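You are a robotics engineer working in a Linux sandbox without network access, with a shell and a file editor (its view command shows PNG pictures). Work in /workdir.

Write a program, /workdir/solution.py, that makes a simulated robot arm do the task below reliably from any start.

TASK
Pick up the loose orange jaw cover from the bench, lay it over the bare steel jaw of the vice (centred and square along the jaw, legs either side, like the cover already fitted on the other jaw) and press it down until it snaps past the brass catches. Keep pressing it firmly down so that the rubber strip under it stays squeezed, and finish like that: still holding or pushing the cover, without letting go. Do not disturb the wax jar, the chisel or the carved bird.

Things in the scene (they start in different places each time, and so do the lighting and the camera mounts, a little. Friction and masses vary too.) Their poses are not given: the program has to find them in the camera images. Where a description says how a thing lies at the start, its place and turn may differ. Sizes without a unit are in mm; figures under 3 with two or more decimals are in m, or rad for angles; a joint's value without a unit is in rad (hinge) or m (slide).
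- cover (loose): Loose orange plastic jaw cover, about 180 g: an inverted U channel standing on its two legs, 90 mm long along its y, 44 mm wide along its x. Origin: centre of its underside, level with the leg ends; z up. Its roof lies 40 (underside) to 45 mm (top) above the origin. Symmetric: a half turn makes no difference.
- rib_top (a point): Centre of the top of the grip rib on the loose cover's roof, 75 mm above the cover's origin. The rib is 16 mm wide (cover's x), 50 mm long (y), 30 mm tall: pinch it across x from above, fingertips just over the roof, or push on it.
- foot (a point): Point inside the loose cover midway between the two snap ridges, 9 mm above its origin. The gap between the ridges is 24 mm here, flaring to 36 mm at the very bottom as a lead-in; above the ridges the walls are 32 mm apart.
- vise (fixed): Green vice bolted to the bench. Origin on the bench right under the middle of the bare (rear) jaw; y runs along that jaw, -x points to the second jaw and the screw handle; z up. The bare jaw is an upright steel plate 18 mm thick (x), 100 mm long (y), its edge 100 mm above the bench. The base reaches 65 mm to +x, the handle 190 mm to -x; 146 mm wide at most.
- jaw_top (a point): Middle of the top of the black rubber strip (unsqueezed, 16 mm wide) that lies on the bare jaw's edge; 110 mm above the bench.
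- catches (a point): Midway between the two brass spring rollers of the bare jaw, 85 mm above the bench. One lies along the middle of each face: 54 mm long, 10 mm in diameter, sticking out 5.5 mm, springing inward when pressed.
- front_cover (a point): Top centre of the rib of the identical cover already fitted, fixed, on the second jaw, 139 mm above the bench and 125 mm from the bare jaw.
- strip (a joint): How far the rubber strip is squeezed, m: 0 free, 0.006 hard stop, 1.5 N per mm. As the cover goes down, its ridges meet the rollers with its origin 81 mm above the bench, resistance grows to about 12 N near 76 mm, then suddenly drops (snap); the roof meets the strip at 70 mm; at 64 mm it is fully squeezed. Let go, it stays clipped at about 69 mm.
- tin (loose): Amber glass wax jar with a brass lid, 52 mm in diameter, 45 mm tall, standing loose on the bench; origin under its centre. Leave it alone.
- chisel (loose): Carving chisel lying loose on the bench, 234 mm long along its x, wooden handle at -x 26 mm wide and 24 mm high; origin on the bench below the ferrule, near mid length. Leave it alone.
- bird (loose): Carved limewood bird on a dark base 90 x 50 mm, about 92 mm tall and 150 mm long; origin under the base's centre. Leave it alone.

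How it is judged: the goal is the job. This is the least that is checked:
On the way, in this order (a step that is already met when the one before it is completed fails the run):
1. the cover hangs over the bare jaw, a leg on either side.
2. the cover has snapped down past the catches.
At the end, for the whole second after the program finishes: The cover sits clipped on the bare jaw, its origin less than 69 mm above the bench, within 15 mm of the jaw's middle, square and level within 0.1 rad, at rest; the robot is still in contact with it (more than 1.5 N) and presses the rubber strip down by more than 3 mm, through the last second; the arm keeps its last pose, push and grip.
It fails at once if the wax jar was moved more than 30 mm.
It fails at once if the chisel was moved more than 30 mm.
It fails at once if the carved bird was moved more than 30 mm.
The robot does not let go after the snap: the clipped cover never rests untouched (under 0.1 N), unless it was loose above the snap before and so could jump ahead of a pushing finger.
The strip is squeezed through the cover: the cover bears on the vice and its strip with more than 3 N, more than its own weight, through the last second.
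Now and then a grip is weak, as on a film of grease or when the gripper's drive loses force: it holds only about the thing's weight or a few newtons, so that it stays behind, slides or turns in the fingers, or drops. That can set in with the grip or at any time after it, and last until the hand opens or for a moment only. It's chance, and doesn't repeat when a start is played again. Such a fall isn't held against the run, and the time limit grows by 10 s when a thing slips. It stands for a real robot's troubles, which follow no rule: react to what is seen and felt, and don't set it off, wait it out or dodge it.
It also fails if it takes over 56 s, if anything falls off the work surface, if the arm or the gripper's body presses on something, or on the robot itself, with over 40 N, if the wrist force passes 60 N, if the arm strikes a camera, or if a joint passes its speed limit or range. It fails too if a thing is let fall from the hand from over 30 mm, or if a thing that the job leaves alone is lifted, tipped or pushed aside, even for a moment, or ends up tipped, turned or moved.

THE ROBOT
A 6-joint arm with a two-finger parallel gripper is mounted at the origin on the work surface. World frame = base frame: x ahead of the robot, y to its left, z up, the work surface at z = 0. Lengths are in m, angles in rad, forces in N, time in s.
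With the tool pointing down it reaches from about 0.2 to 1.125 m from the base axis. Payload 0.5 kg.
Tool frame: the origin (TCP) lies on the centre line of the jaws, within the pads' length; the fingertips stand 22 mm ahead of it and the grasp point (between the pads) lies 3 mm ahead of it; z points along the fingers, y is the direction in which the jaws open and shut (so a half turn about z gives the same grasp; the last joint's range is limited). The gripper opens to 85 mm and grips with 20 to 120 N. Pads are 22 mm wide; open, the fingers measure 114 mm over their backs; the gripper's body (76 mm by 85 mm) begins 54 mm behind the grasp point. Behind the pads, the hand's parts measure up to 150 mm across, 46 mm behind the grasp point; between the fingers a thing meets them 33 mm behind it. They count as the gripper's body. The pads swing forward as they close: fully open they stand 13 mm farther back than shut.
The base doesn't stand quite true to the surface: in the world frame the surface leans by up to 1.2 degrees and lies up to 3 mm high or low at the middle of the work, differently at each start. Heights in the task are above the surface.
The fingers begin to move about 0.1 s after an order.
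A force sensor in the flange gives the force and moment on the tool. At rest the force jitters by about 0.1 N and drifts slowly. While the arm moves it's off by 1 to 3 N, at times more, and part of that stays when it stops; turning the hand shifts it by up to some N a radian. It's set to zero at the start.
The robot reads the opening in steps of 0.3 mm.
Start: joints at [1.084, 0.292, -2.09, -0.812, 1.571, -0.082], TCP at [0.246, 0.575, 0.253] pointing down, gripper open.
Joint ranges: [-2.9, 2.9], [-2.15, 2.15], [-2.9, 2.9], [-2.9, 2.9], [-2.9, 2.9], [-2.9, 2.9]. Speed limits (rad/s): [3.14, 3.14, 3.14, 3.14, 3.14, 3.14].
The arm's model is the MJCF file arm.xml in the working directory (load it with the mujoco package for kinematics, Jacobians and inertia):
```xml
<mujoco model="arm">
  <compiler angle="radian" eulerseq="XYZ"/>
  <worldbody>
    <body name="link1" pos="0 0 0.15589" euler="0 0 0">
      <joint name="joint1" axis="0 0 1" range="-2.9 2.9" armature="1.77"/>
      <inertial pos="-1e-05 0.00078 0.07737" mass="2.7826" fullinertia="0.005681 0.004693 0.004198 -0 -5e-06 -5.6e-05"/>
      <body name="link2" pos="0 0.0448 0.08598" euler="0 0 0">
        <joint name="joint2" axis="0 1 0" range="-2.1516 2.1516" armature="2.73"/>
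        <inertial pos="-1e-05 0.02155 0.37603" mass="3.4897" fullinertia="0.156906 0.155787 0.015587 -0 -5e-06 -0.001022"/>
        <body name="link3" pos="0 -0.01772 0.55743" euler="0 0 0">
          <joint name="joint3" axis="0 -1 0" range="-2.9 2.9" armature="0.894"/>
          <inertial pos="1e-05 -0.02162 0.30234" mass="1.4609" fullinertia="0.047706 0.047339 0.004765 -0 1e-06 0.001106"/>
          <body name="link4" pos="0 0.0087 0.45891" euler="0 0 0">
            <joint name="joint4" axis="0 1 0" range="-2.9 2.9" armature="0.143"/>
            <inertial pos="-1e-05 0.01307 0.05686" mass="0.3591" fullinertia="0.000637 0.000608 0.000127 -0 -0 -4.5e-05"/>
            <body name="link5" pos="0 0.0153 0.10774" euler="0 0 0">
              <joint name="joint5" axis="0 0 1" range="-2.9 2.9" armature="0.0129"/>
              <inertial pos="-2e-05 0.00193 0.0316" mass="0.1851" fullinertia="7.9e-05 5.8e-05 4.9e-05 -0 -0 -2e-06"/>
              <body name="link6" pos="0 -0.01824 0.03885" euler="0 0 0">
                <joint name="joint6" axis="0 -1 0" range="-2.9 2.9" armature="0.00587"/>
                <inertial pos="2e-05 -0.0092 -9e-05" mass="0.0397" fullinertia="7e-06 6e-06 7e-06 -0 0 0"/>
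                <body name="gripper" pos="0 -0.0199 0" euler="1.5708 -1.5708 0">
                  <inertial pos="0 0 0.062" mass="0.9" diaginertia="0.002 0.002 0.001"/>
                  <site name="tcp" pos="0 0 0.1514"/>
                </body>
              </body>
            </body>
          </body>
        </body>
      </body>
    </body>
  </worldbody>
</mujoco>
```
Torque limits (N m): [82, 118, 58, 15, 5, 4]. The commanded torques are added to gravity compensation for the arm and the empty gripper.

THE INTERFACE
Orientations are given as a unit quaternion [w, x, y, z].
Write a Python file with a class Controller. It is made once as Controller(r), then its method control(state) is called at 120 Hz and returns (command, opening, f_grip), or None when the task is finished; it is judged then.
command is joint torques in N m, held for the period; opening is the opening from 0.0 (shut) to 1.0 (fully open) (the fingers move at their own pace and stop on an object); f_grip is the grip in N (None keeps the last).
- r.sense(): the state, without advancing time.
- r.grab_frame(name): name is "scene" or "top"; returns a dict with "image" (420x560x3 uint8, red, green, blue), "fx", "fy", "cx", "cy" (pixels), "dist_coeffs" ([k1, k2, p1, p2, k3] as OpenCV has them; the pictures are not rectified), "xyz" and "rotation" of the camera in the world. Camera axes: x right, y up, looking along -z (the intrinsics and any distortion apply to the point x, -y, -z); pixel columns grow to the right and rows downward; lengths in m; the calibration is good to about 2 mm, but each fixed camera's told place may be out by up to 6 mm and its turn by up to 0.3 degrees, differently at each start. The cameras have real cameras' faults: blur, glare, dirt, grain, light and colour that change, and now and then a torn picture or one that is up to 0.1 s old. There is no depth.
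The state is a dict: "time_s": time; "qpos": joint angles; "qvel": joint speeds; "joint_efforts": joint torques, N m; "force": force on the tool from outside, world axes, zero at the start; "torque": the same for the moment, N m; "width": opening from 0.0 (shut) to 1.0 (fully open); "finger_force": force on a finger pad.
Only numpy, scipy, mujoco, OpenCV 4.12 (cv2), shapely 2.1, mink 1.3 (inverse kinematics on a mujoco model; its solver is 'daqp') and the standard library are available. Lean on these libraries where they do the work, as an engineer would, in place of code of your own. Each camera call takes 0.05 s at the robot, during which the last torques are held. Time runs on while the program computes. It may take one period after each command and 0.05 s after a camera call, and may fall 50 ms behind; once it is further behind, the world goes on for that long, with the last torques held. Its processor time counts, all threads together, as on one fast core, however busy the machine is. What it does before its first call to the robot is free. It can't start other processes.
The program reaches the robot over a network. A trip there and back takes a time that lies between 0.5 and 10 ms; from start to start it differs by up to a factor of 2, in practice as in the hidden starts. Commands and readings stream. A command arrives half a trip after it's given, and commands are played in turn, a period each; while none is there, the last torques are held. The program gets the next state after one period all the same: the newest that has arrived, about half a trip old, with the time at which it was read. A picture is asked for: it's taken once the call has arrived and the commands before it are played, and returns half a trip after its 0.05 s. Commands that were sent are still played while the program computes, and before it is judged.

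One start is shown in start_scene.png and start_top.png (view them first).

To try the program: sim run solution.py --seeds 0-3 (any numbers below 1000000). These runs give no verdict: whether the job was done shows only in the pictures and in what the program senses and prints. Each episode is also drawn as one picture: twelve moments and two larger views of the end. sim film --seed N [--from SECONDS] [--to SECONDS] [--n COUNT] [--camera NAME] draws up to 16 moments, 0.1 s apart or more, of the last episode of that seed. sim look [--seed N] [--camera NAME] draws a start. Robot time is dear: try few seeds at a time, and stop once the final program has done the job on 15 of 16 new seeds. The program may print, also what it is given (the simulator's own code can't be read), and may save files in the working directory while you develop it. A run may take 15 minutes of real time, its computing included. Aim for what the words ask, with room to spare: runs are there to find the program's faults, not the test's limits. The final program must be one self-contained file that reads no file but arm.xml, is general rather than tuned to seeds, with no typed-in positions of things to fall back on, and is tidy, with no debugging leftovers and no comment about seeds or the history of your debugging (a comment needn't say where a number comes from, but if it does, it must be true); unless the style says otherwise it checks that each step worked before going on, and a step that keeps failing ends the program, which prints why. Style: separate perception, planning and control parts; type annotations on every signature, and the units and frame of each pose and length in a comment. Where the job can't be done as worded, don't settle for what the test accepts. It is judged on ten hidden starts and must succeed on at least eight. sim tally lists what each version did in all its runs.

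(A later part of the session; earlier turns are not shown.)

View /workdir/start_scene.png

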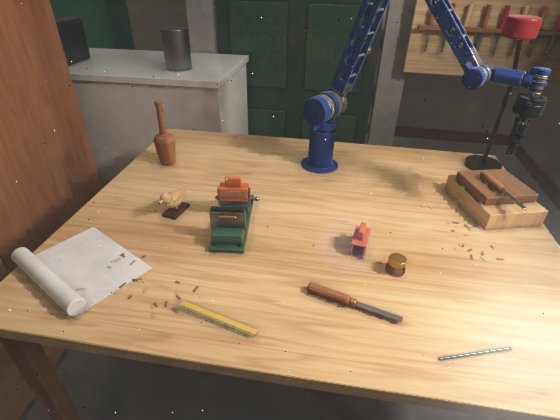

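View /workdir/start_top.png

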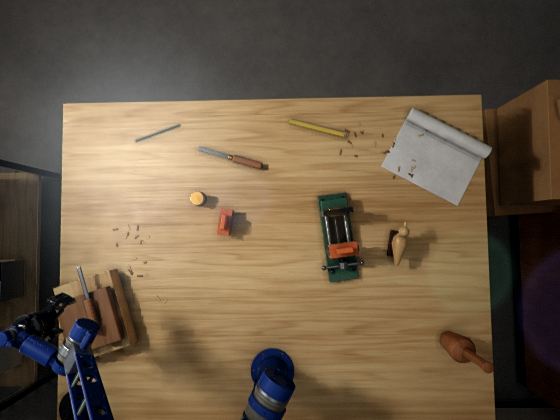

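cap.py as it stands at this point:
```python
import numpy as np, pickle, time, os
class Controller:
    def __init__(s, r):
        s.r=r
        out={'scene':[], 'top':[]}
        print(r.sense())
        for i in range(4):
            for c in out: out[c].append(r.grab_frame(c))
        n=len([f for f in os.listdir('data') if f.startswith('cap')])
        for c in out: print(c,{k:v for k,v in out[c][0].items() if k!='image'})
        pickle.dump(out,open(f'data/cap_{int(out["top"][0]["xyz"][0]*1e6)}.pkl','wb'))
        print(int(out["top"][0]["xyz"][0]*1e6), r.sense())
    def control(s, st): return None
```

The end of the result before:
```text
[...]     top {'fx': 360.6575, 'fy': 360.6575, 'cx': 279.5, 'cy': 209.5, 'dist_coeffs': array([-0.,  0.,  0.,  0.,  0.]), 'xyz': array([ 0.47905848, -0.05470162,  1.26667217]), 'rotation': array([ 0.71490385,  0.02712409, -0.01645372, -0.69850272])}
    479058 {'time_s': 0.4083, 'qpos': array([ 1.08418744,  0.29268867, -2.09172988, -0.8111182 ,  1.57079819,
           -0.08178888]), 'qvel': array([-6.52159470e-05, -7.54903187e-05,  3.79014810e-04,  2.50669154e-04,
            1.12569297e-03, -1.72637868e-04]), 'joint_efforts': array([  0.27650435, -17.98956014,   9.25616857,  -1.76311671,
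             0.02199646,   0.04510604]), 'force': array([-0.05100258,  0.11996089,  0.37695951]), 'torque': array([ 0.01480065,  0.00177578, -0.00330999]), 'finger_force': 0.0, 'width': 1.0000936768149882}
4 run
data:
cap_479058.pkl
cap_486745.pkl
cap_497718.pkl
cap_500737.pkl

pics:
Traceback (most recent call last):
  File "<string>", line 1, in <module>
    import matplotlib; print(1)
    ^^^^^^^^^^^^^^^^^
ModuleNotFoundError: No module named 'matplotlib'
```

```bash
cd /workdir; ls -R pics; ls /workdir; for s in 4 5 6 7 8 9 10 11; do sim look --seed $s --camera top; done; sim look --seed 4;  sim look --camera xx; sim tally
cat > v.py <<'E'
import pickle,glob,cv2,numpy as np
from scipy.spatial.transform import Rotation as Ro
rows=[]
def proj(f,P):
    R=Ro.from_quat(f['rotation'],scalar_first=True).as_matrix()@np.diag([1,-1,-1])
    p=(np.array(P)-f['xyz'])@R
    return p[0]/p[2]*f['fx']+f['cx'],p[1]/p[2]*f['fy']+f['cy']
for fn in sorted(glob.glob('data/cap*')):
    d=pickle.load(open(fn,'rb')); row=[]
    for c in d:
        f=d[c][0]; u,v=map(int,proj(f,[.48,-.04,.05]))
        im=np.median([x['image'] for x in d[c]],0).astype(np.uint8)[v-60:v+60,u-120:u+120]
        row.append(cv2.resize(im,None,fx=4,fy=4,interpolation=cv2.INTER_CUBIC))
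    rows.append(np.hstack(row))
cv2.imwrite('v.png',np.vstack(rows)[...,::-1])
E
python v.py
```

View /workdir/v.png

```text
pics:
arm.xml
cap.py
data
pics
start_scene.png
start_top.png
picture: /workdir/pics/look_1.png
picture: /workdir/pics/look_2.png
picture: /workdir/pics/look_3.png
picture: /workdir/pics/look_4.png
picture: /workdir/pics/look_5.png
picture: /workdir/pics/look_6.png
picture: /workdir/pics/look_7.png
picture: /workdir/pics/look_8.png
picture: /workdir/pics/look_9.png
version 1, cap.py: 4 runs, on seeds 0-3; peak wrist force 0 N, highest fall 0 mm, largest shift of a thing to be left alone 0 mm
The program as it stands hasn't run.
refused: cameras: scene, top
```

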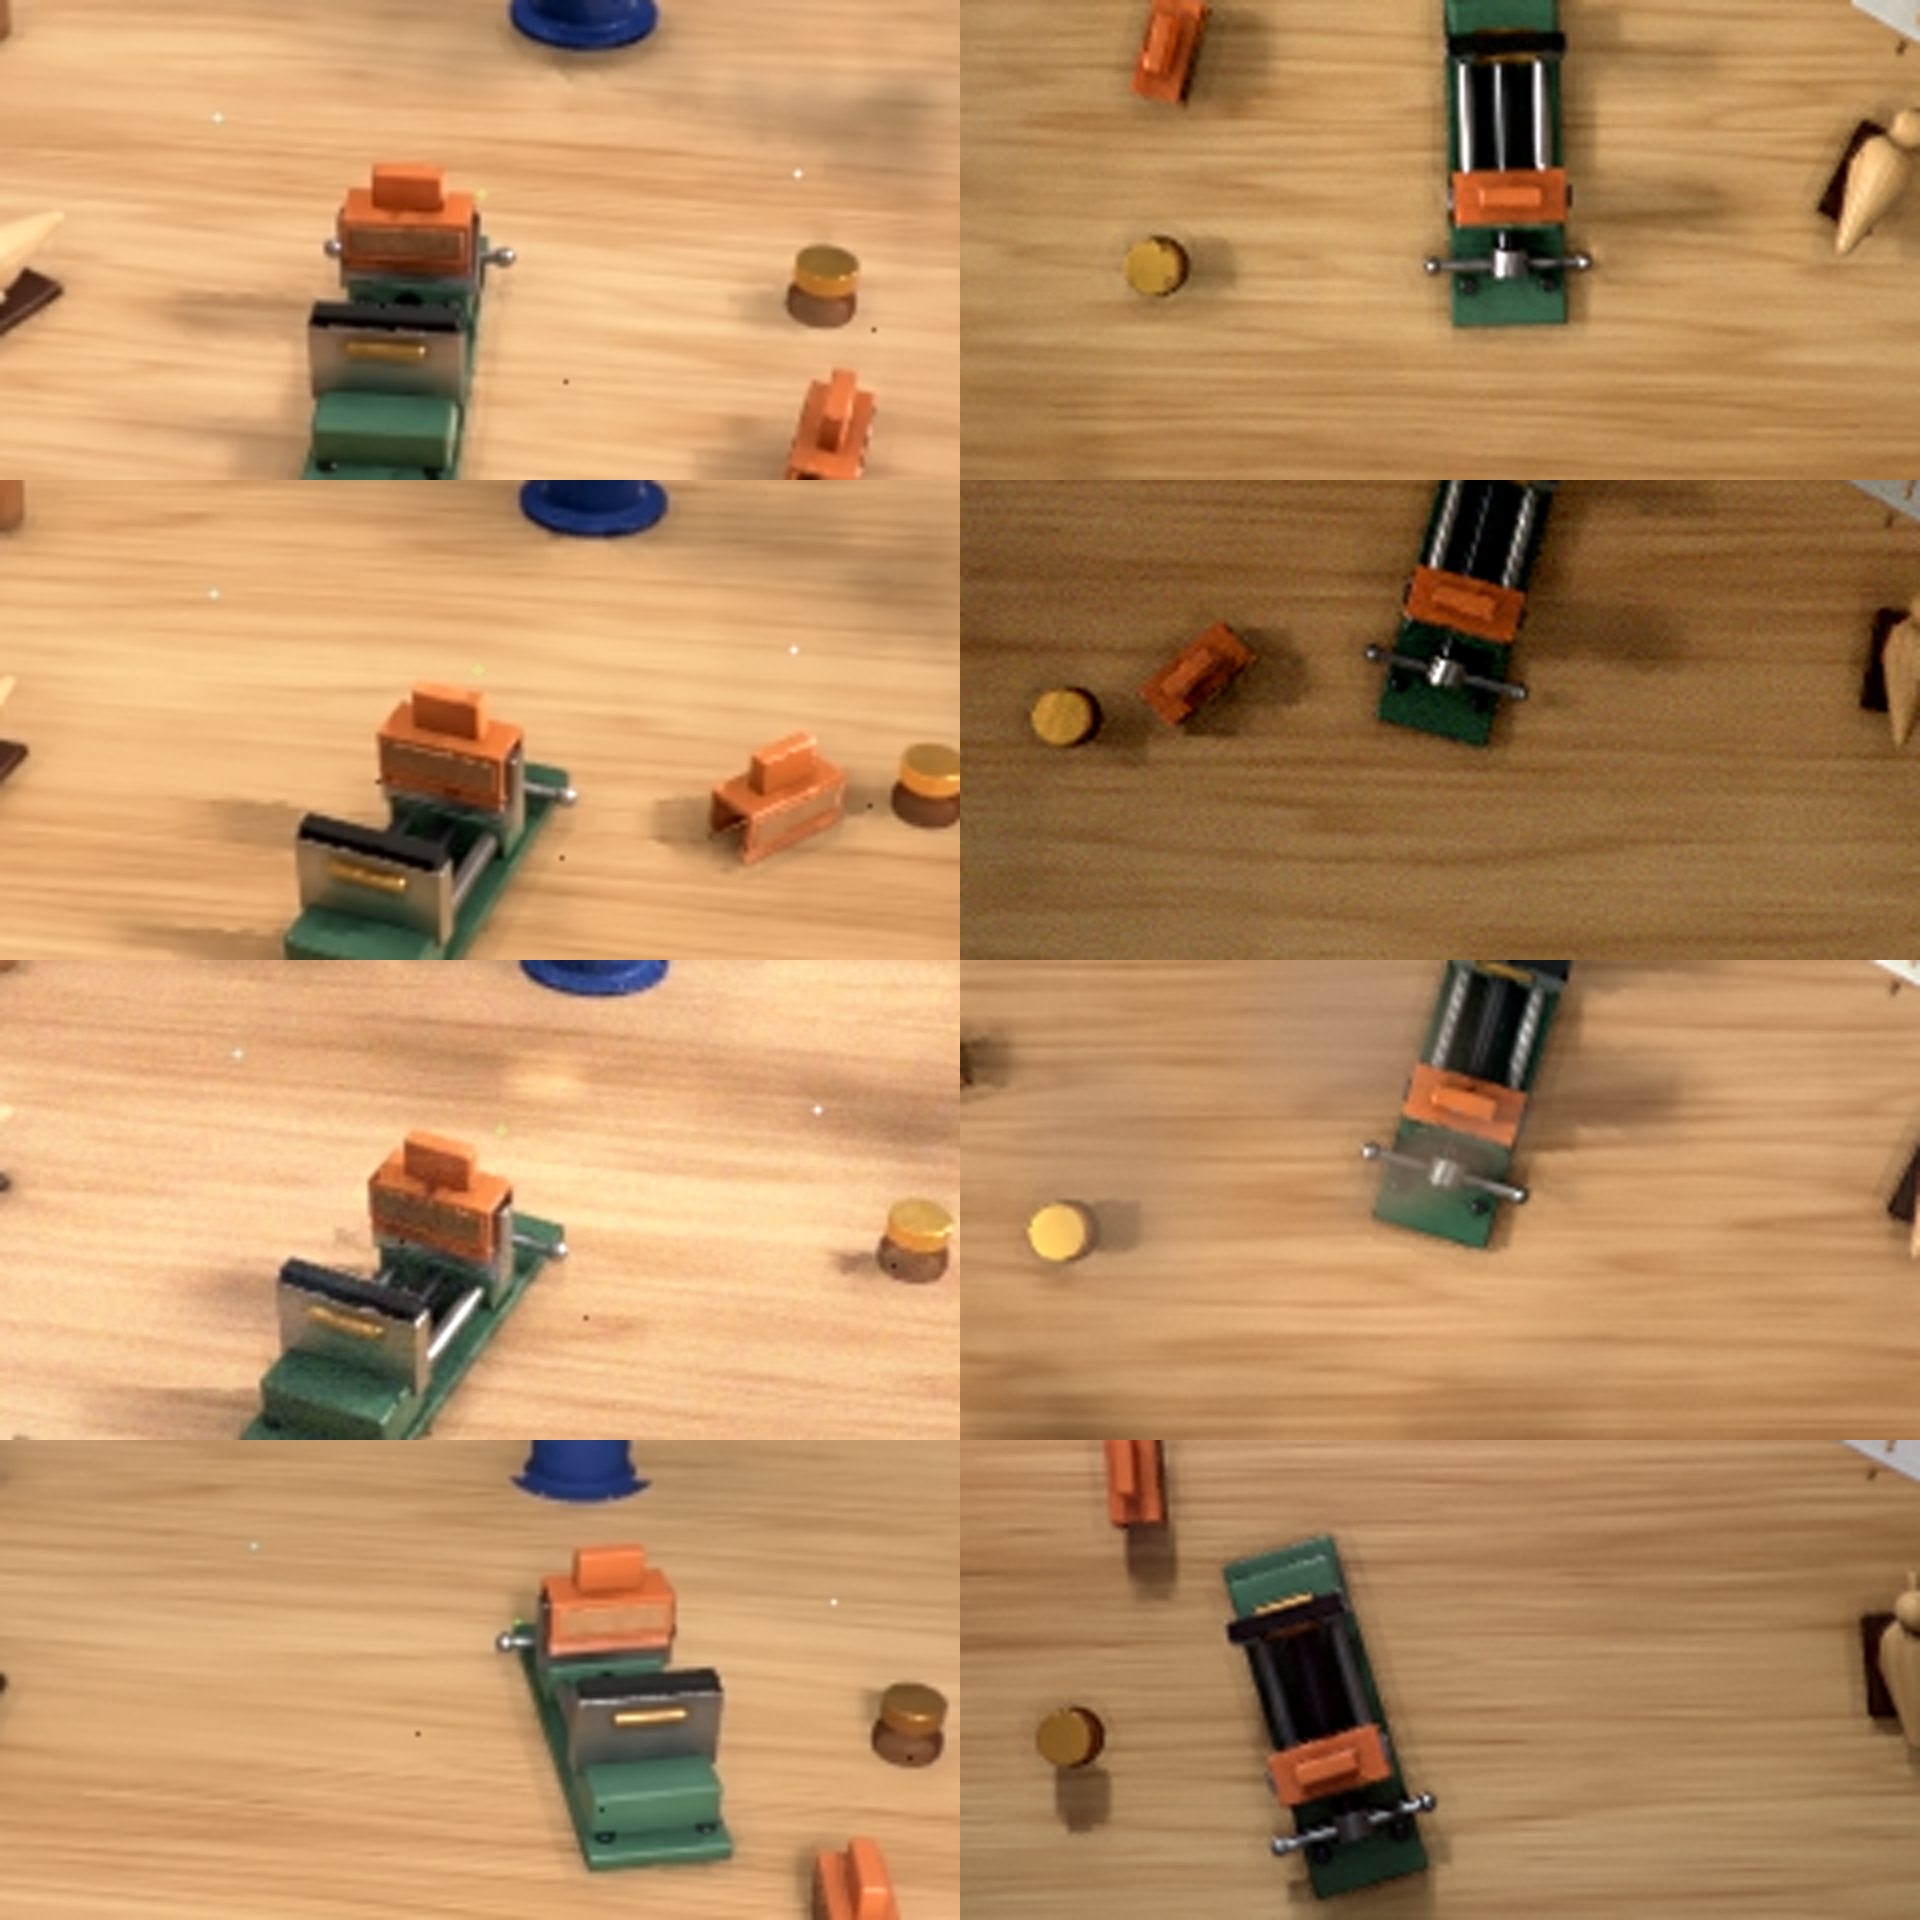

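```bash
cd /workdir; python -c "
import cv2,numpy as np
im=[cv2.imread(f'pics/look_{i}.png') for i in range(1,10)]
print([i.shape for i in im])
im=[cv2.resize(i,(560,420)) for i in im]
cv2.imwrite('v.png',np.vstack([np.hstack(im[i:i+3]) for i in (0,3,6)]))"
```

View /workdir/v.png

```text
[(420, 560, 3), (420, 560, 3), (420, 560, 3), (420, 560, 3), (420, 560, 3), (420, 560, 3), (420, 560, 3), (420, 560, 3), (420, 560, 3)]
```

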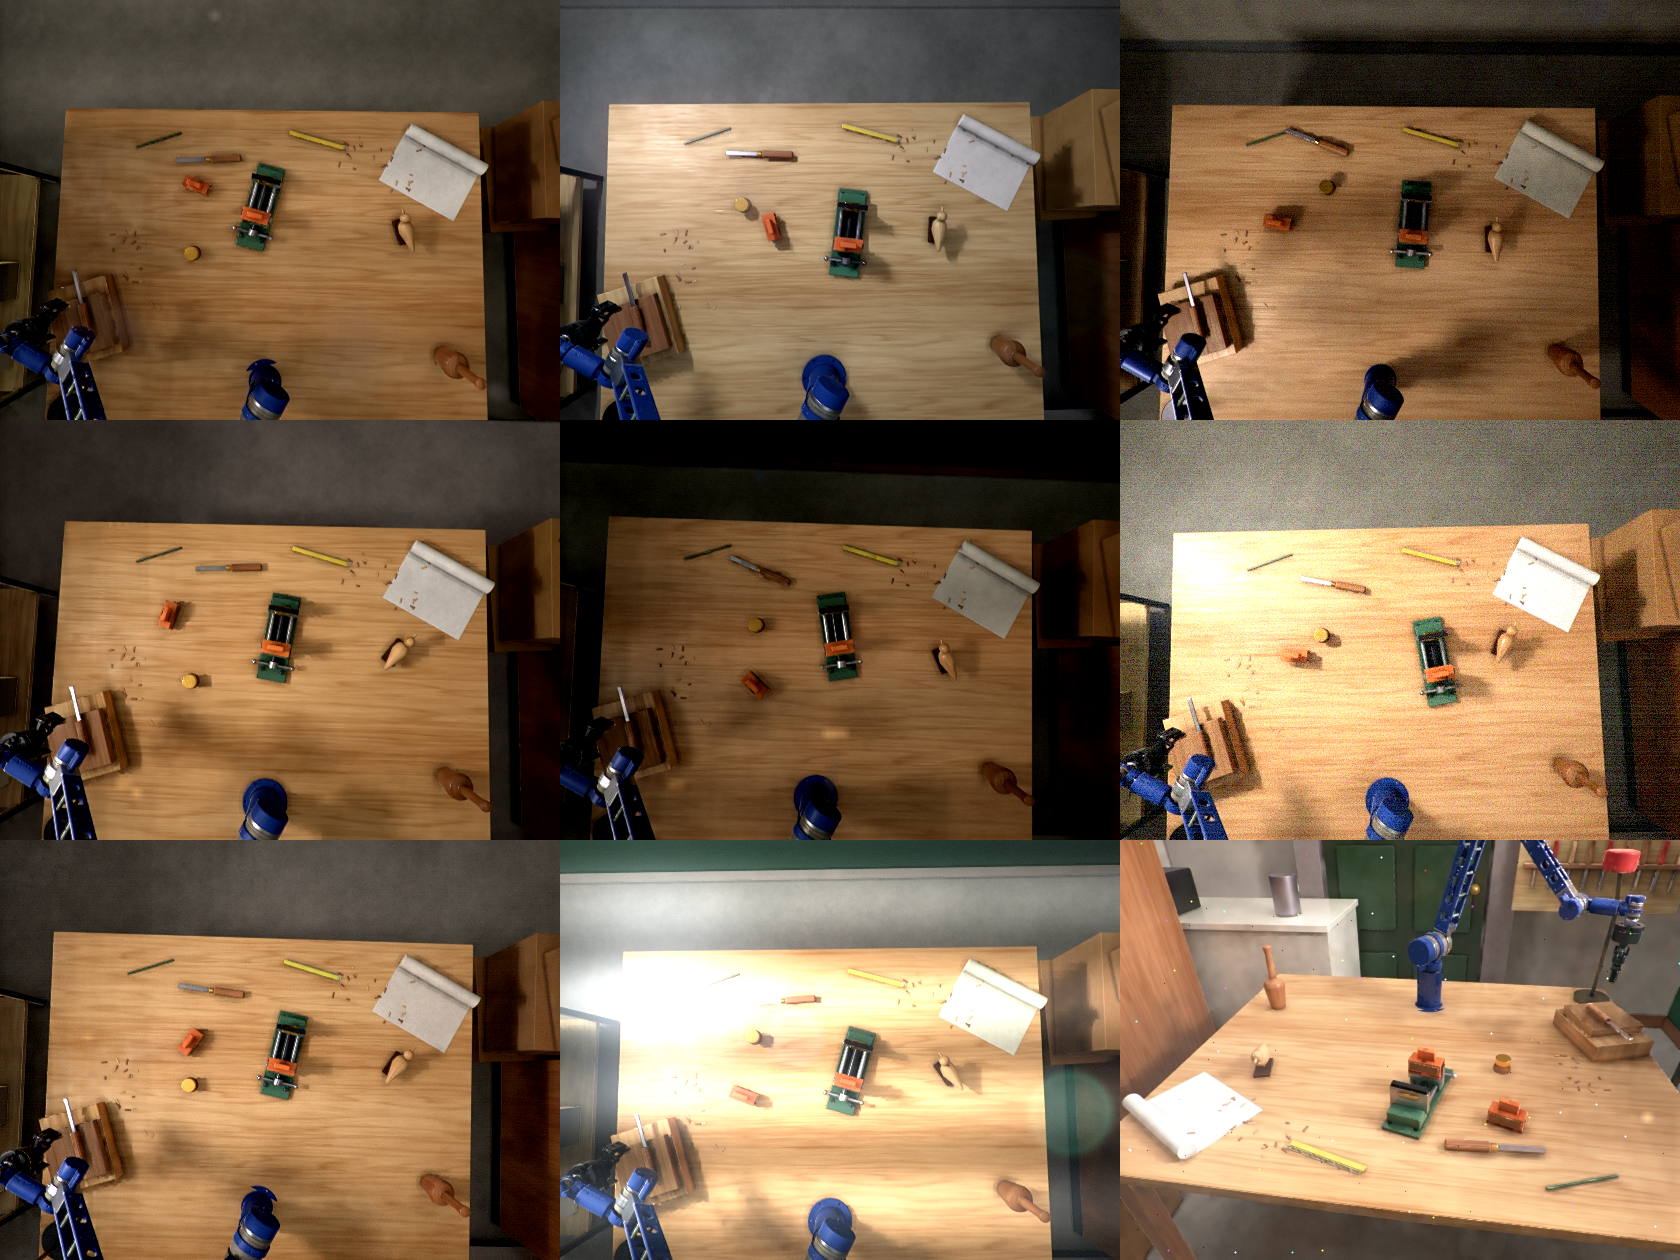

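```bash
cd /workdir; rm data/*; cat > cap.py <<'E'
import numpy as np, pickle, time, os
class Controller:
    def __init__(s, r):
        out={'scene':[], 'top':[]}
        for i in range(4):
            for c in out: out[c].append(r.grab_frame(c))
        k=int(out["top"][0]["xyz"][0]*1e6)
        pickle.dump(out,open(f'data/cap_{k}.pkl','wb')); print(k)
    def control(s, st): return None
E
sim run cap.py --seeds 0-19 | grep -E "^ +[0-9]+$" | tr -d ' ' > keys.txt; i=0; for k in $(cat keys.txt); do mv data/cap_$k.pkl data/s$(printf %03d $i).pkl; i=$((i+1)); done
cat > dyn.py <<'E'
import numpy as np, pickle, mujoco, time
class Controller:
    def __init__(s, r):
        s.m=mujoco.MjModel.from_xml_path('arm.xml'); s.d=mujoco.MjData(s.m); s.r=r
        s.q0=r.sense()['qpos'].copy(); s.log=[]; s.n=0
        s.way=[(0,s.q0),(2,s.q0+[-.8,.1,.2,.0,.2,1.2]),(2.6,s.q0+[-.8,.1,.2,.0,.2,1.2]),(4.1,s.q0+[-.75,.05,.25,.1,.1,1.0]),(4.6,s.q0+[-.75,.05,.25,.1,.1,1.0]),(6.1,s.q0+[-1.1,-.1,0,-.2,-.2,0]),(7,s.q0+[-1.1,-.1,0,-.2,-.2,0])]
    def control(s, st):
        t=s.n/120; s.n+=1
        if t>=7:
            pickle.dump(s.log,open(f'data/dyn{time.time():.0f}.pkl','wb')); return None
        for (a,qa),(b,qb) in zip(s.way,s.way[1:]):
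            if a<=t<b: break
        T=b-a;u=(t-a)/T;D=qb-qa
        q=qa+D*(10*u**3-15*u**4+6*u**5);v=D*(30*u**2-60*u**3+30*u**4)/T;ac=D*(60*u-180*u**2+120*u**3)/T**2
        s.d.qpos[:]=st['qpos'];s.d.qvel[:]=0;mujoco.mj_forward(s.m,s.d);M=np.zeros((6,6));
        for i in range(6): mujoco.mj_mulM(s.m,s.d,M[i],np.eye(6)[i])
        w=22
        tau=M@(ac+w*w*(q-st['qpos'])+1.6*w*(v-st['qvel']))
        s.log.append(dict(st,t=t,q=q,v=v,tau=tau,M=M))
        return tau,(1 if t<3 else .5 if t<5 else 0),40
E
sim run dyn.py --seeds 0-1; ls data pics
```

```text
seed 0: ran (8.3 s)
  peaks (forces smoothed over 0.04 s; joint_speed as a share of its limit): {'wrist_N': 1.15, 'joint_speed': 0.37}
seed 1: ran (8.3 s)
  peaks (forces smoothed over 0.04 s; joint_speed as a share of its limit): {'wrist_N': 1.15, 'joint_speed': 0.37}
seed 0 drawn, picture: /workdir/pics/film_26_0.png
seed 1 drawn, picture: /workdir/pics/film_26_1.png
2 run
data:
dyn1799223847.pkl
s000.pkl
s001.pkl
s002.pkl
s003.pkl
s004.pkl
s005.pkl
s006.pkl
s007.pkl
s008.pkl
s009.pkl
s010.pkl
s011.pkl
s012.pkl
s013.pkl
s014.pkl
s015.pkl
s016.pkl
s017.pkl
s018.pkl
s019.pkl

pics:
film_26_0.png
film_26_1.png
look_1.png
look_2.png
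look_3.png
look_4.png
look_5.png
look_6.png
look_7.png
look_8.png
look_9.png
```

```bash
cd /workdir; cat > a.py <<'E'
import pickle,glob,numpy as np
np.set_printoptions(precision=3,suppress=True,linewidth=200)
L=pickle.load(open(glob.glob('data/dyn*')[0],'rb'))
print(np.diag(L[300]['M']))
for l in L[::15]: print('%.2f %.3f'%(l['t'],l['time_s']),(l['q']-l['qpos'])*1e3,l['v'],l['tau'],l['force'],'%.3f %.1f'%(l['width'],l['finger_force']))
q=np.array([l['qpos'] for l in L]);v=np.array([l['qvel'] for l in L]);tau=np.array([l['tau'] for l in L]);M=np.array([l['M'] for l in L])
from scipy.ndimage import gaussian_filter1d as g
a=np.gradient(g(v,3,axis=0),axis=0)*120
r=g(tau,3,axis=0)-np.einsum('nij,nj->ni',M,a)
for j in range(6):
    k=abs(v[:,j])>.02
    A=np.c_[np.sign(v[k,j]),v[k,j],np.ones(k.sum())]
    x=np.linalg.lstsq(A,r[k,j])[0];print(j,x,np.std(A@x-r[k,j]))
for lag in range(-3,4): print(lag,np.std((np.gradient(q,axis=0)*120-np.roll(v,lag,0))[5:-5],0))
E
python a.py
```

View /workdir/pics/film_26_0.png

```text
[2.916 4.605 1.6   0.179 0.024 0.007]
0.00 0.000 [0. 0. 0. 0. 0. 0.] [-0.  0.  0.  0.  0.  0.] [ 0.02  -0.056  0.069 -0.006 -0.001 -0.   ] [0. 0. 0.] 1.000 0.0
0.12 0.125 [-1.741  0.236  0.402 -0.017  0.415  2.674] [-0.041  0.005  0.01   0.     0.01   0.062] [-6.745  1.551  1.097 -0.066 -0.128  0.033] [-0.382  0.8    0.286] 1.000 0.0
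0.25 0.250 [-3.779  1.646  3.112 -0.     3.147 19.273] [-0.144  0.018  0.036  0.     0.036  0.215] [-7.843  5.727  4.344 -0.228 -0.095  0.129] [-0.533  0.841 -0.369] 1.000 0.0
0.38 0.375 [-4.245  4.726  5.56   0.036  9.713 56.217] [-0.279  0.035  0.07   0.     0.07   0.418] [-8.897 12.843  3.997 -0.074 -0.013  0.267] [-1.882  0.057 -0.004] 1.000 0.0
0.50 0.500 [-4.893  5.262  5.74   0.031 20.672 76.686] [-0.422  0.053  0.105  0.     0.105  0.633] [-9.408 10.856  4.035 -0.114  0.125  0.307] [-1.229  1.27   1.135] 1.000 0.0
0.62 0.625 [-5.64   5.295  5.793 -0.017 35.973 88.531] [-0.554  0.069  0.138  0.     0.138  0.831] [-9.614 11.114  3.921 -0.103  0.314  0.34 ] [-1.613  1.314 -0.046] 1.000 0.0
0.75 0.750 [-6.218  5.267  5.804  0.04  42.847 97.412] [-0.659  0.082  0.165  0.     0.165  0.989] [-9.395 10.743  3.89  -0.107  0.3    0.365] [-1.399  1.126 -1.832] 1.000 0.0
0.88 0.875 [ -6.454   5.278   5.805   0.005  44.264 104.015] [-0.727  0.091  0.182  0.     0.182  1.09 ] [-8.806 10.596  3.689 -0.092  0.316  0.381] [-2.696  0.049  0.07 ] 1.000 0.0
1.00 1.000 [ -6.535   5.283   5.881   0.01   44.75  108.073] [-0.75   0.094  0.187  0.     0.187  1.125] [-7.856 10.318  3.629 -0.093  0.337  0.385] [-2.786 -0.516  1.322] 1.000 0.0
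1.12 1.125 [ -6.504   5.312   5.864   0.009  45.147 109.341] [-0.727  0.091  0.182  0.     0.182  1.09 ] [-6.764 10.358  3.413 -0.069  0.358  0.379] [-3.543  0.152 -0.411] 1.000 0.0
1.25 1.250 [ -6.339   5.319   5.945   0.014  45.059 107.642] [-0.659  0.082  0.165  0.     0.165  0.989] [-5.651  9.959  3.381 -0.08   0.373  0.363] [-3.502  0.155  0.389] 1.000 0.0
1.38 1.375 [ -5.972   5.352   5.977  -0.017  44.631 103.16 ] [-0.554  0.069  0.138  0.     0.138  0.831] [-4.229 10.1    3.187 -0.056  0.394  0.338] [-3.387  1.246  0.472] 1.000 0.0
1.50 1.500 [-5.569  5.371  6.028  0.01  43.618 96.422] [-0.422  0.053  0.105  0.     0.105  0.633] [-3.335 10.059  3.154 -0.056  0.396  0.307] [-4.398  0.421 -0.477] 1.000 0.0
1.62 1.625 [-5.085  5.35   6.032  0.005 42.17  88.061] [-0.279  0.035  0.07   0.     0.07   0.418] [-2.54   9.91   3.139 -0.06   0.392  0.273] [-5.002  1.423 -0.398] 1.000 0.0
1.75 1.750 [-4.618  5.321  6.023  0.009 40.455 79.175] [-0.144  0.018  0.036  0.     0.036  0.215] [-2.477  9.864  3.184 -0.058  0.375  0.242] [-5.047  1.243 -0.226] 1.000 0.0
1.88 1.875 [-4.203  5.31   5.977 -0.014 38.854 71.021] [-0.041  0.005  0.01   0.     0.01   0.062] [-3.034 10.146  3.24  -0.062  0.347  0.219] [-4.616  1.6    0.135] 1.000 0.0
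2.00 2.000 [-3.913  5.289  5.961 -0.045 37.603 65.144] [0. 0. 0. 0. 0. 0.] [-4.505 10.138  3.563 -0.088  0.308  0.211] [-4.982  1.749  0.151] 1.000 0.0
2.12 2.125 [-3.758  5.269  5.944 -0.027 37.121 62.71 ] [0. 0. 0. 0. 0. 0.] [-4.551 10.299  3.486 -0.08   0.304  0.208] [-4.886  1.679  0.162] 1.000 0.0
2.25 2.250 [-3.757  5.275  5.946 -0.015 37.114 62.086] [0. 0. 0. 0. 0. 0.] [-4.656 10.29   3.473 -0.079  0.304  0.208] [-5.169  1.697  0.01 ] 1.000 0.0
2.38 2.375 [-3.768  5.284  5.945  0.005 37.114 61.934] [0. 0. 0. 0. 0. 0.] [-4.542 10.194  3.536 -0.078  0.307  0.208] [-5.011  1.95  -0.085] 1.000 0.0
2.50 2.500 [-3.749  5.277  5.939 -0.009 37.099 61.822] [0. 0. 0. 0. 0. 0.] [-4.495 10.073  3.512 -0.078  0.309  0.208] [-5.109  1.807  0.034] 1.000 0.0
2.62 2.625 [-3.751  5.259  5.949 -0.01  37.074 61.822] [ 0.    -0.     0.     0.001 -0.001 -0.001] [-4.469 10.047  3.55  -0.071  0.308  0.206] [-5.329  2.004 -0.252] 1.000 0.0
2.75 2.750 [-3.341  4.821  6.347  0.816 36.272 60.134] [ 0.008 -0.008  0.008  0.016 -0.016 -0.032] [-2.776  7.48   4.058  0.03   0.324  0.191] [-5.068  1.664 -0.237] 1.000 0.0
2.88 2.875 [-1.468  2.969  5.722  4.581 32.527 52.667] [ 0.022 -0.022  0.022  0.045 -0.045 -0.09 ] [1.259 1.394 3.656 0.424 0.351 0.15 ] [-5.252  2.023 -0.226] 1.000 0.0
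3.00 3.000 [ 2.121 -0.847  5.19  12.16  23.867 37.466] [ 0.038 -0.038  0.038  0.076 -0.076 -0.153] [ 6.174 -9.06   3.813  1.025  0.333  0.083] [-5.774  1.099 -0.193] 1.000 0.0
3.12 3.125 [ 2.942 -4.447  4.666 18.782 12.277 14.823] [ 0.052 -0.052  0.052  0.104 -0.104 -0.207] [  5.014 -11.497   3.675   1.139   0.175  -0.004] [-4.919  1.22  -0.281] 0.971 0.0
3.25 3.250 [  3.249  -4.72    4.697  19.023  -1.875 -13.448] [ 0.06  -0.06   0.06   0.121 -0.121 -0.241] [  5.02  -10.888   3.707   1.097   0.009  -0.106] [-4.234  1.707 -1.023] 0.777 0.0
3.38 3.375 [  3.6    -4.672   4.743  18.911 -17.357 -44.416] [ 0.062 -0.062  0.062  0.125 -0.125 -0.249] [  4.711 -10.533   3.551   1.1    -0.169  -0.209] [-5.157  1.42  -0.498] 0.561 0.0
3.50 3.500 [  3.957  -4.683   4.836  18.755 -32.465 -68.316] [ 0.058 -0.058  0.058  0.115 -0.115 -0.23 ] [  4.808 -10.096   3.459   1.088  -0.321  -0.241] [-4.771  1.639 -0.932] 0.500 0.0
3.62 3.625 [  4.1    -4.688   4.834  18.533 -41.266 -70.32 ] [ 0.047 -0.047  0.047  0.094 -0.094 -0.187] [  4.248 -10.043   3.4     1.061  -0.344  -0.235] [-4.562  1.031 -0.888] 0.500 0.0
3.75 3.750 [  4.114  -4.596   4.817  18.386 -40.785 -69.233] [ 0.032 -0.032  0.032  0.064 -0.064 -0.128] [ 4.355 -9.723  3.288  1.059 -0.328 -0.227] [-4.046  1.451 -0.712] 0.500 0.0
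3.88 3.875 [  3.996  -4.557   4.75   18.196 -39.838 -66.991] [ 0.016 -0.016  0.016  0.033 -0.033 -0.065] [ 4.18  -9.88   3.383  1.022 -0.32  -0.217] [-4.921  1.839 -0.612] 0.500 0.0
4.00 4.000 [  3.962  -4.47    4.709  18.016 -39.006 -64.597] [ 0.004 -0.004  0.004  0.008 -0.008 -0.015] [ 4.481 -9.623  3.333  1.035 -0.305 -0.211] [-4.843  1.468 -0.372] 0.500 0.0
4.12 4.125 [  4.002  -4.463   4.696  17.854 -38.54  -62.831] [0. 0. 0. 0. 0. 0.] [  4.627 -10.092   3.523   1.031  -0.305  -0.208] [-5.154  1.112 -0.68 ] 0.500 0.0
4.25 4.250 [  3.965  -4.484   4.678  17.901 -38.518 -62.182] [0. 0. 0. 0. 0. 0.] [  4.572 -10.486   3.583   1.029  -0.306  -0.208] [-4.916  1.189 -0.667] 0.500 0.0
4.38 4.375 [  3.964  -4.48    4.686  17.876 -38.505 -62.044] [0. 0. 0. 0. 0. 0.] [  4.658 -10.191   3.531   1.032  -0.304  -0.208] [-4.757  1.465 -0.474] 0.500 0.0
4.50 4.500 [  3.972  -4.491   4.665  17.866 -38.491 -61.967] [0. 0. 0. 0. 0. 0.] [  4.599 -10.246   3.559   1.021  -0.305  -0.208] [-4.814  1.504 -0.038] 0.500 0.0
4.62 4.625 [  3.916  -4.492   4.66   17.867 -38.524 -61.995] [-0.002 -0.001 -0.001 -0.002 -0.002 -0.005] [  3.948 -10.694   3.357   1.008  -0.325  -0.212] [-4.892  1.192 -0.542] 0.500 0.0
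4.75 4.750 [  0.923  -5.041   2.518  15.301 -32.149 -69.428] [-0.057 -0.024 -0.041 -0.049 -0.049 -0.162] [ -6.732 -11.651  -0.251   0.662  -0.408  -0.254] [-4.519  2.091 -0.134] 0.500 0.0
4.88 4.875 [ -3.205  -5.389  -4.926   4.145 -20.477 -73.939] [-0.157 -0.067 -0.112 -0.135 -0.135 -0.448] [ -8.225 -12.158  -5.212  -0.443  -0.408  -0.282] [-4.385  2.534  0.557] 0.500 0.0
5.00 5.000 [ -3.701  -5.491  -7.712 -12.274 -19.201 -84.177] [-0.268 -0.115 -0.191 -0.229 -0.229 -0.765] [ -8.039 -12.48   -4.706  -1.376  -0.419  -0.328] [-5.615  1.508  0.349] 0.500 0.0
5.12 5.125 [ -3.942  -5.585  -8.216 -14.89  -19.723 -96.131] [-0.362 -0.155 -0.259 -0.311 -0.311 -1.035] [ -7.695 -12.374  -4.658  -1.237  -0.423  -0.367] [-4.167  1.366  0.281] 0.471 0.0
5.25 5.250 [  -4.18    -5.659   -8.411  -15.204  -20.232 -106.15 ] [-0.422 -0.181 -0.301 -0.362 -0.362 -1.206] [ -6.948 -11.815  -4.48   -1.221  -0.411  -0.389] [-4.794  2.115 -1.828] 0.258 0.0
5.38 5.375 [  -4.399   -5.741   -8.458  -15.301  -20.425 -112.053] [-0.437 -0.187 -0.312 -0.374 -0.374 -1.247] [ -5.973 -11.459  -4.214  -1.179  -0.385  -0.393] [-4.857  0.683 -1.689] 0.038 0.0
5.50 5.500 [  -4.509   -5.698   -8.382  -15.203  -20.2   -112.921] [-0.403 -0.173 -0.288 -0.346 -0.346 -1.152] [ -4.795 -10.65   -3.913  -1.123  -0.349  -0.378] [-4.497 -0.106 -0.106] 0.000 0.0
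5.62 5.625 [  -4.489   -5.635   -8.125  -14.892  -19.651 -108.565] [-0.328 -0.14  -0.234 -0.281 -0.281 -0.936] [-3.851 -9.831 -3.482 -1.066 -0.316 -0.346] [-4.911  0.963  0.027] 0.000 0.0
5.75 5.750 [ -4.395  -5.486  -7.793 -14.355 -18.853 -99.634] [-0.224 -0.096 -0.16  -0.192 -0.192 -0.64 ] [-3.378 -9.308 -3.172 -1.024 -0.291 -0.302] [-4.042  1.589 -0.372] 0.000 0.0
5.88 5.875 [ -4.173  -5.269  -7.44  -13.807 -17.916 -87.805] [-0.114 -0.049 -0.081 -0.098 -0.098 -0.325] [-3.028 -8.973 -3.027 -0.985 -0.271 -0.256] [-4.521  0.341  0.075] 0.000 0.0
6.00 6.000 [ -3.896  -5.127  -7.05  -13.308 -17.052 -75.774] [-0.027 -0.012 -0.019 -0.023 -0.023 -0.077] [-3.518 -9.343 -3.065 -0.992 -0.279 -0.221] [-5.161  0.008  0.426] 0.000 0.0
6.12 6.125 [ -3.708  -5.064  -6.861 -12.968 -16.563 -67.249] [0. 0. 0. 0. 0. 0.] [ -4.608 -10.009  -3.397  -1.039  -0.311  -0.211] [-3.782  1.053  0.096] 0.000 0.0
6.25 6.250 [ -3.538  -5.013  -6.806 -12.855 -16.469 -64.211] [0. 0. 0. 0. 0. 0.] [-4.564 -9.921 -3.45  -1.043 -0.309 -0.209] [-4.157  1.187  0.337] 0.000 0.0
6.38 6.375 [ -3.561  -5.063  -6.818 -12.862 -16.471 -63.435] [0. 0. 0. 0. 0. 0.] [-4.555 -9.999 -3.459 -1.036 -0.309 -0.208] [-4.386  1.238  0.292] 0.000 0.0
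6.50 6.500 [ -3.576  -5.028  -6.804 -12.851 -16.459 -63.243] [0. 0. 0. 0. 0. 0.] [ -4.466 -10.049  -3.514  -1.04   -0.307  -0.208] [-4.262  0.947  0.231] 0.000 0.0
6.62 6.625 [ -3.556  -5.044  -6.81  -12.861 -16.456 -63.184] [0. 0. 0. 0. 0. 0.] [ -4.604 -10.027  -3.382  -1.041  -0.311  -0.207] [-4.134  1.476  0.382] 0.000 0.0
6.75 6.750 [ -3.597  -5.027  -6.8   -12.857 -16.479 -63.208] [0. 0. 0. 0. 0. 0.] [ -4.474 -10.056  -3.461  -1.041  -0.308  -0.208] [-4.105  1.206  0.172] 0.000 0.0
6.88 6.875 [ -3.565  -5.028  -6.802 -12.885 -16.472 -63.174] [0. 0. 0. 0. 0. 0.] [ -4.526 -10.042  -3.409  -1.056  -0.308  -0.208] [-4.343  1.221  0.172] 0.000 0.0
0 [ 4.532  4.419 -0.006] 0.1166401957519605
1 [10.132  6.176 -0.098] 0.10435840010477394
2 [ 3.577  1.417 -0.132] 0.09069943313270833
3 [ 1.039  0.387 -0.002] 0.0051426762376817255
4 [ 0.307  0.217 -0.003] 0.005216888835920969
5 [0.209 0.164 0.002] 0.0028747105728272097
-3 [0.014 0.004 0.007 0.009 0.012 0.043]
-2 [0.009 0.003 0.005 0.006 0.01  0.038]
-1 [0.005 0.002 0.003 0.003 0.008 0.034]
0 [0.002 0.002 0.002 0.002 0.007 0.033]
1 [0.005 0.002 0.003 0.003 0.008 0.035]
2 [0.009 0.003 0.005 0.006 0.01  0.039]
3 [0.014 0.004 0.007 0.009 0.013 0.044]
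```

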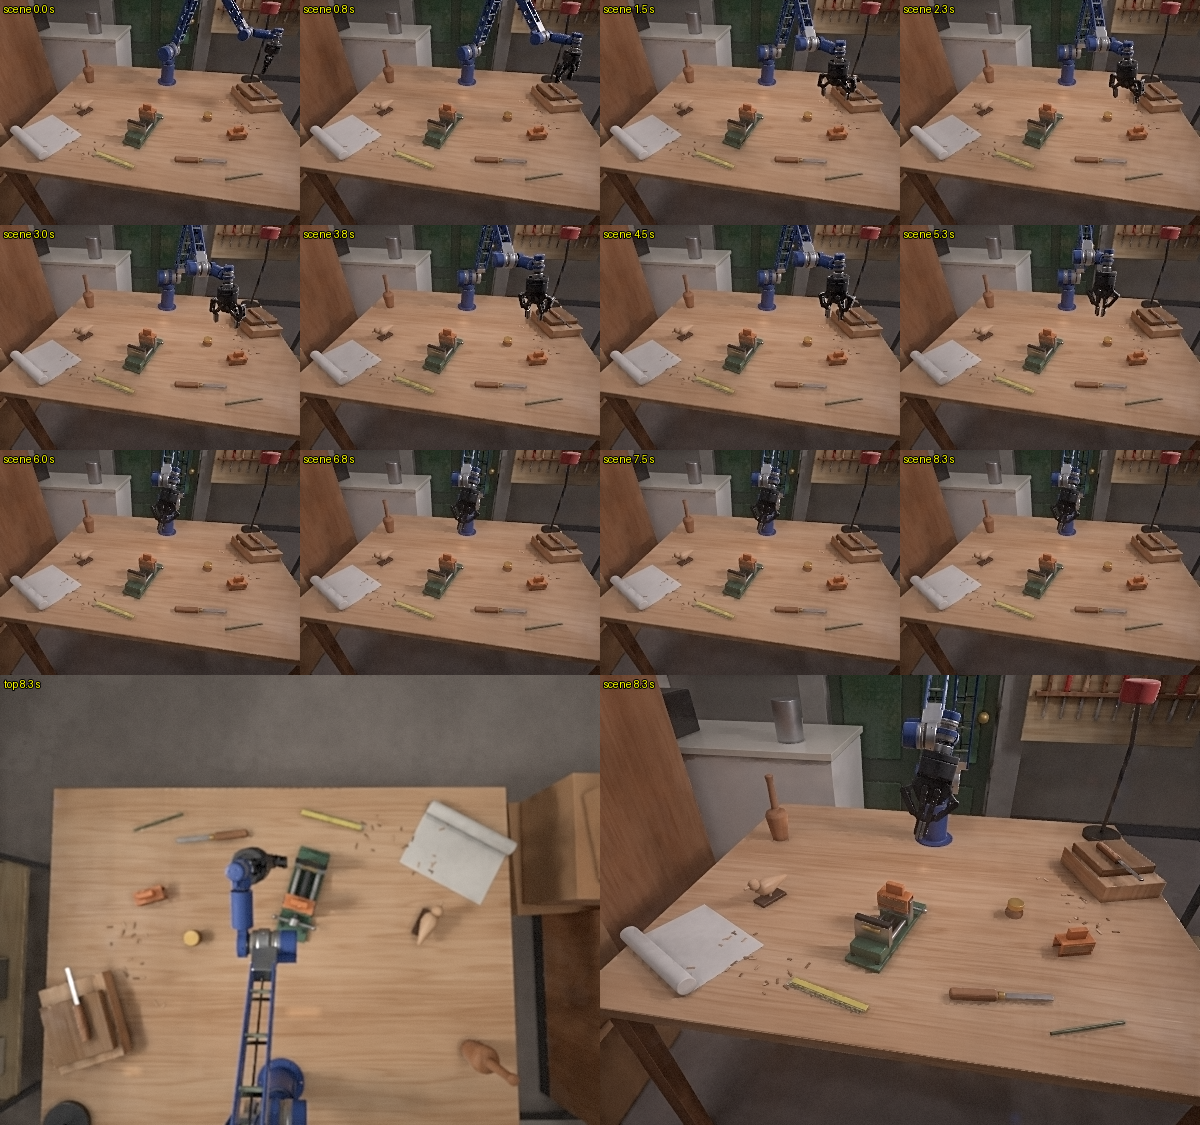

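```bash
cd /workdir; cat > v.py <<'E'
import pickle,glob,cv2,numpy as np
from scipy.spatial.transform import Rotation as Ro
def proj(f,P):
    R=Ro.from_quat(f['rotation'],scalar_first=True).as_matrix()@np.diag([1,-1,-1])
    p=(np.array(P)-f['xyz'])@R
    return p[0]/p[2]*f['fx']+f['cx'],p[1]/p[2]*f['fy']+f['cy']
rows=[]
for fn in sorted(glob.glob('data/s*')):
    d=pickle.load(open(fn,'rb')); row=[]
    for c in d:
        f=d[c][0]; u,v=map(int,proj(f,[.53,.02,.05]))
        im=np.median([x['image'] for x in d[c]],0).astype(np.uint8)[v-65:v+65,u-120:u+120]
        row.append(cv2.resize(im,None,fx=2,fy=2,interpolation=cv2.INTER_CUBIC))
    rows.append(np.hstack(row))
rows=rows[4:]
cv2.imwrite('v.png',np.hstack([np.vstack(rows[:8]),np.vstack(rows[8:])])[...,::-1])
E
python v.py
```

View /workdir/v.png

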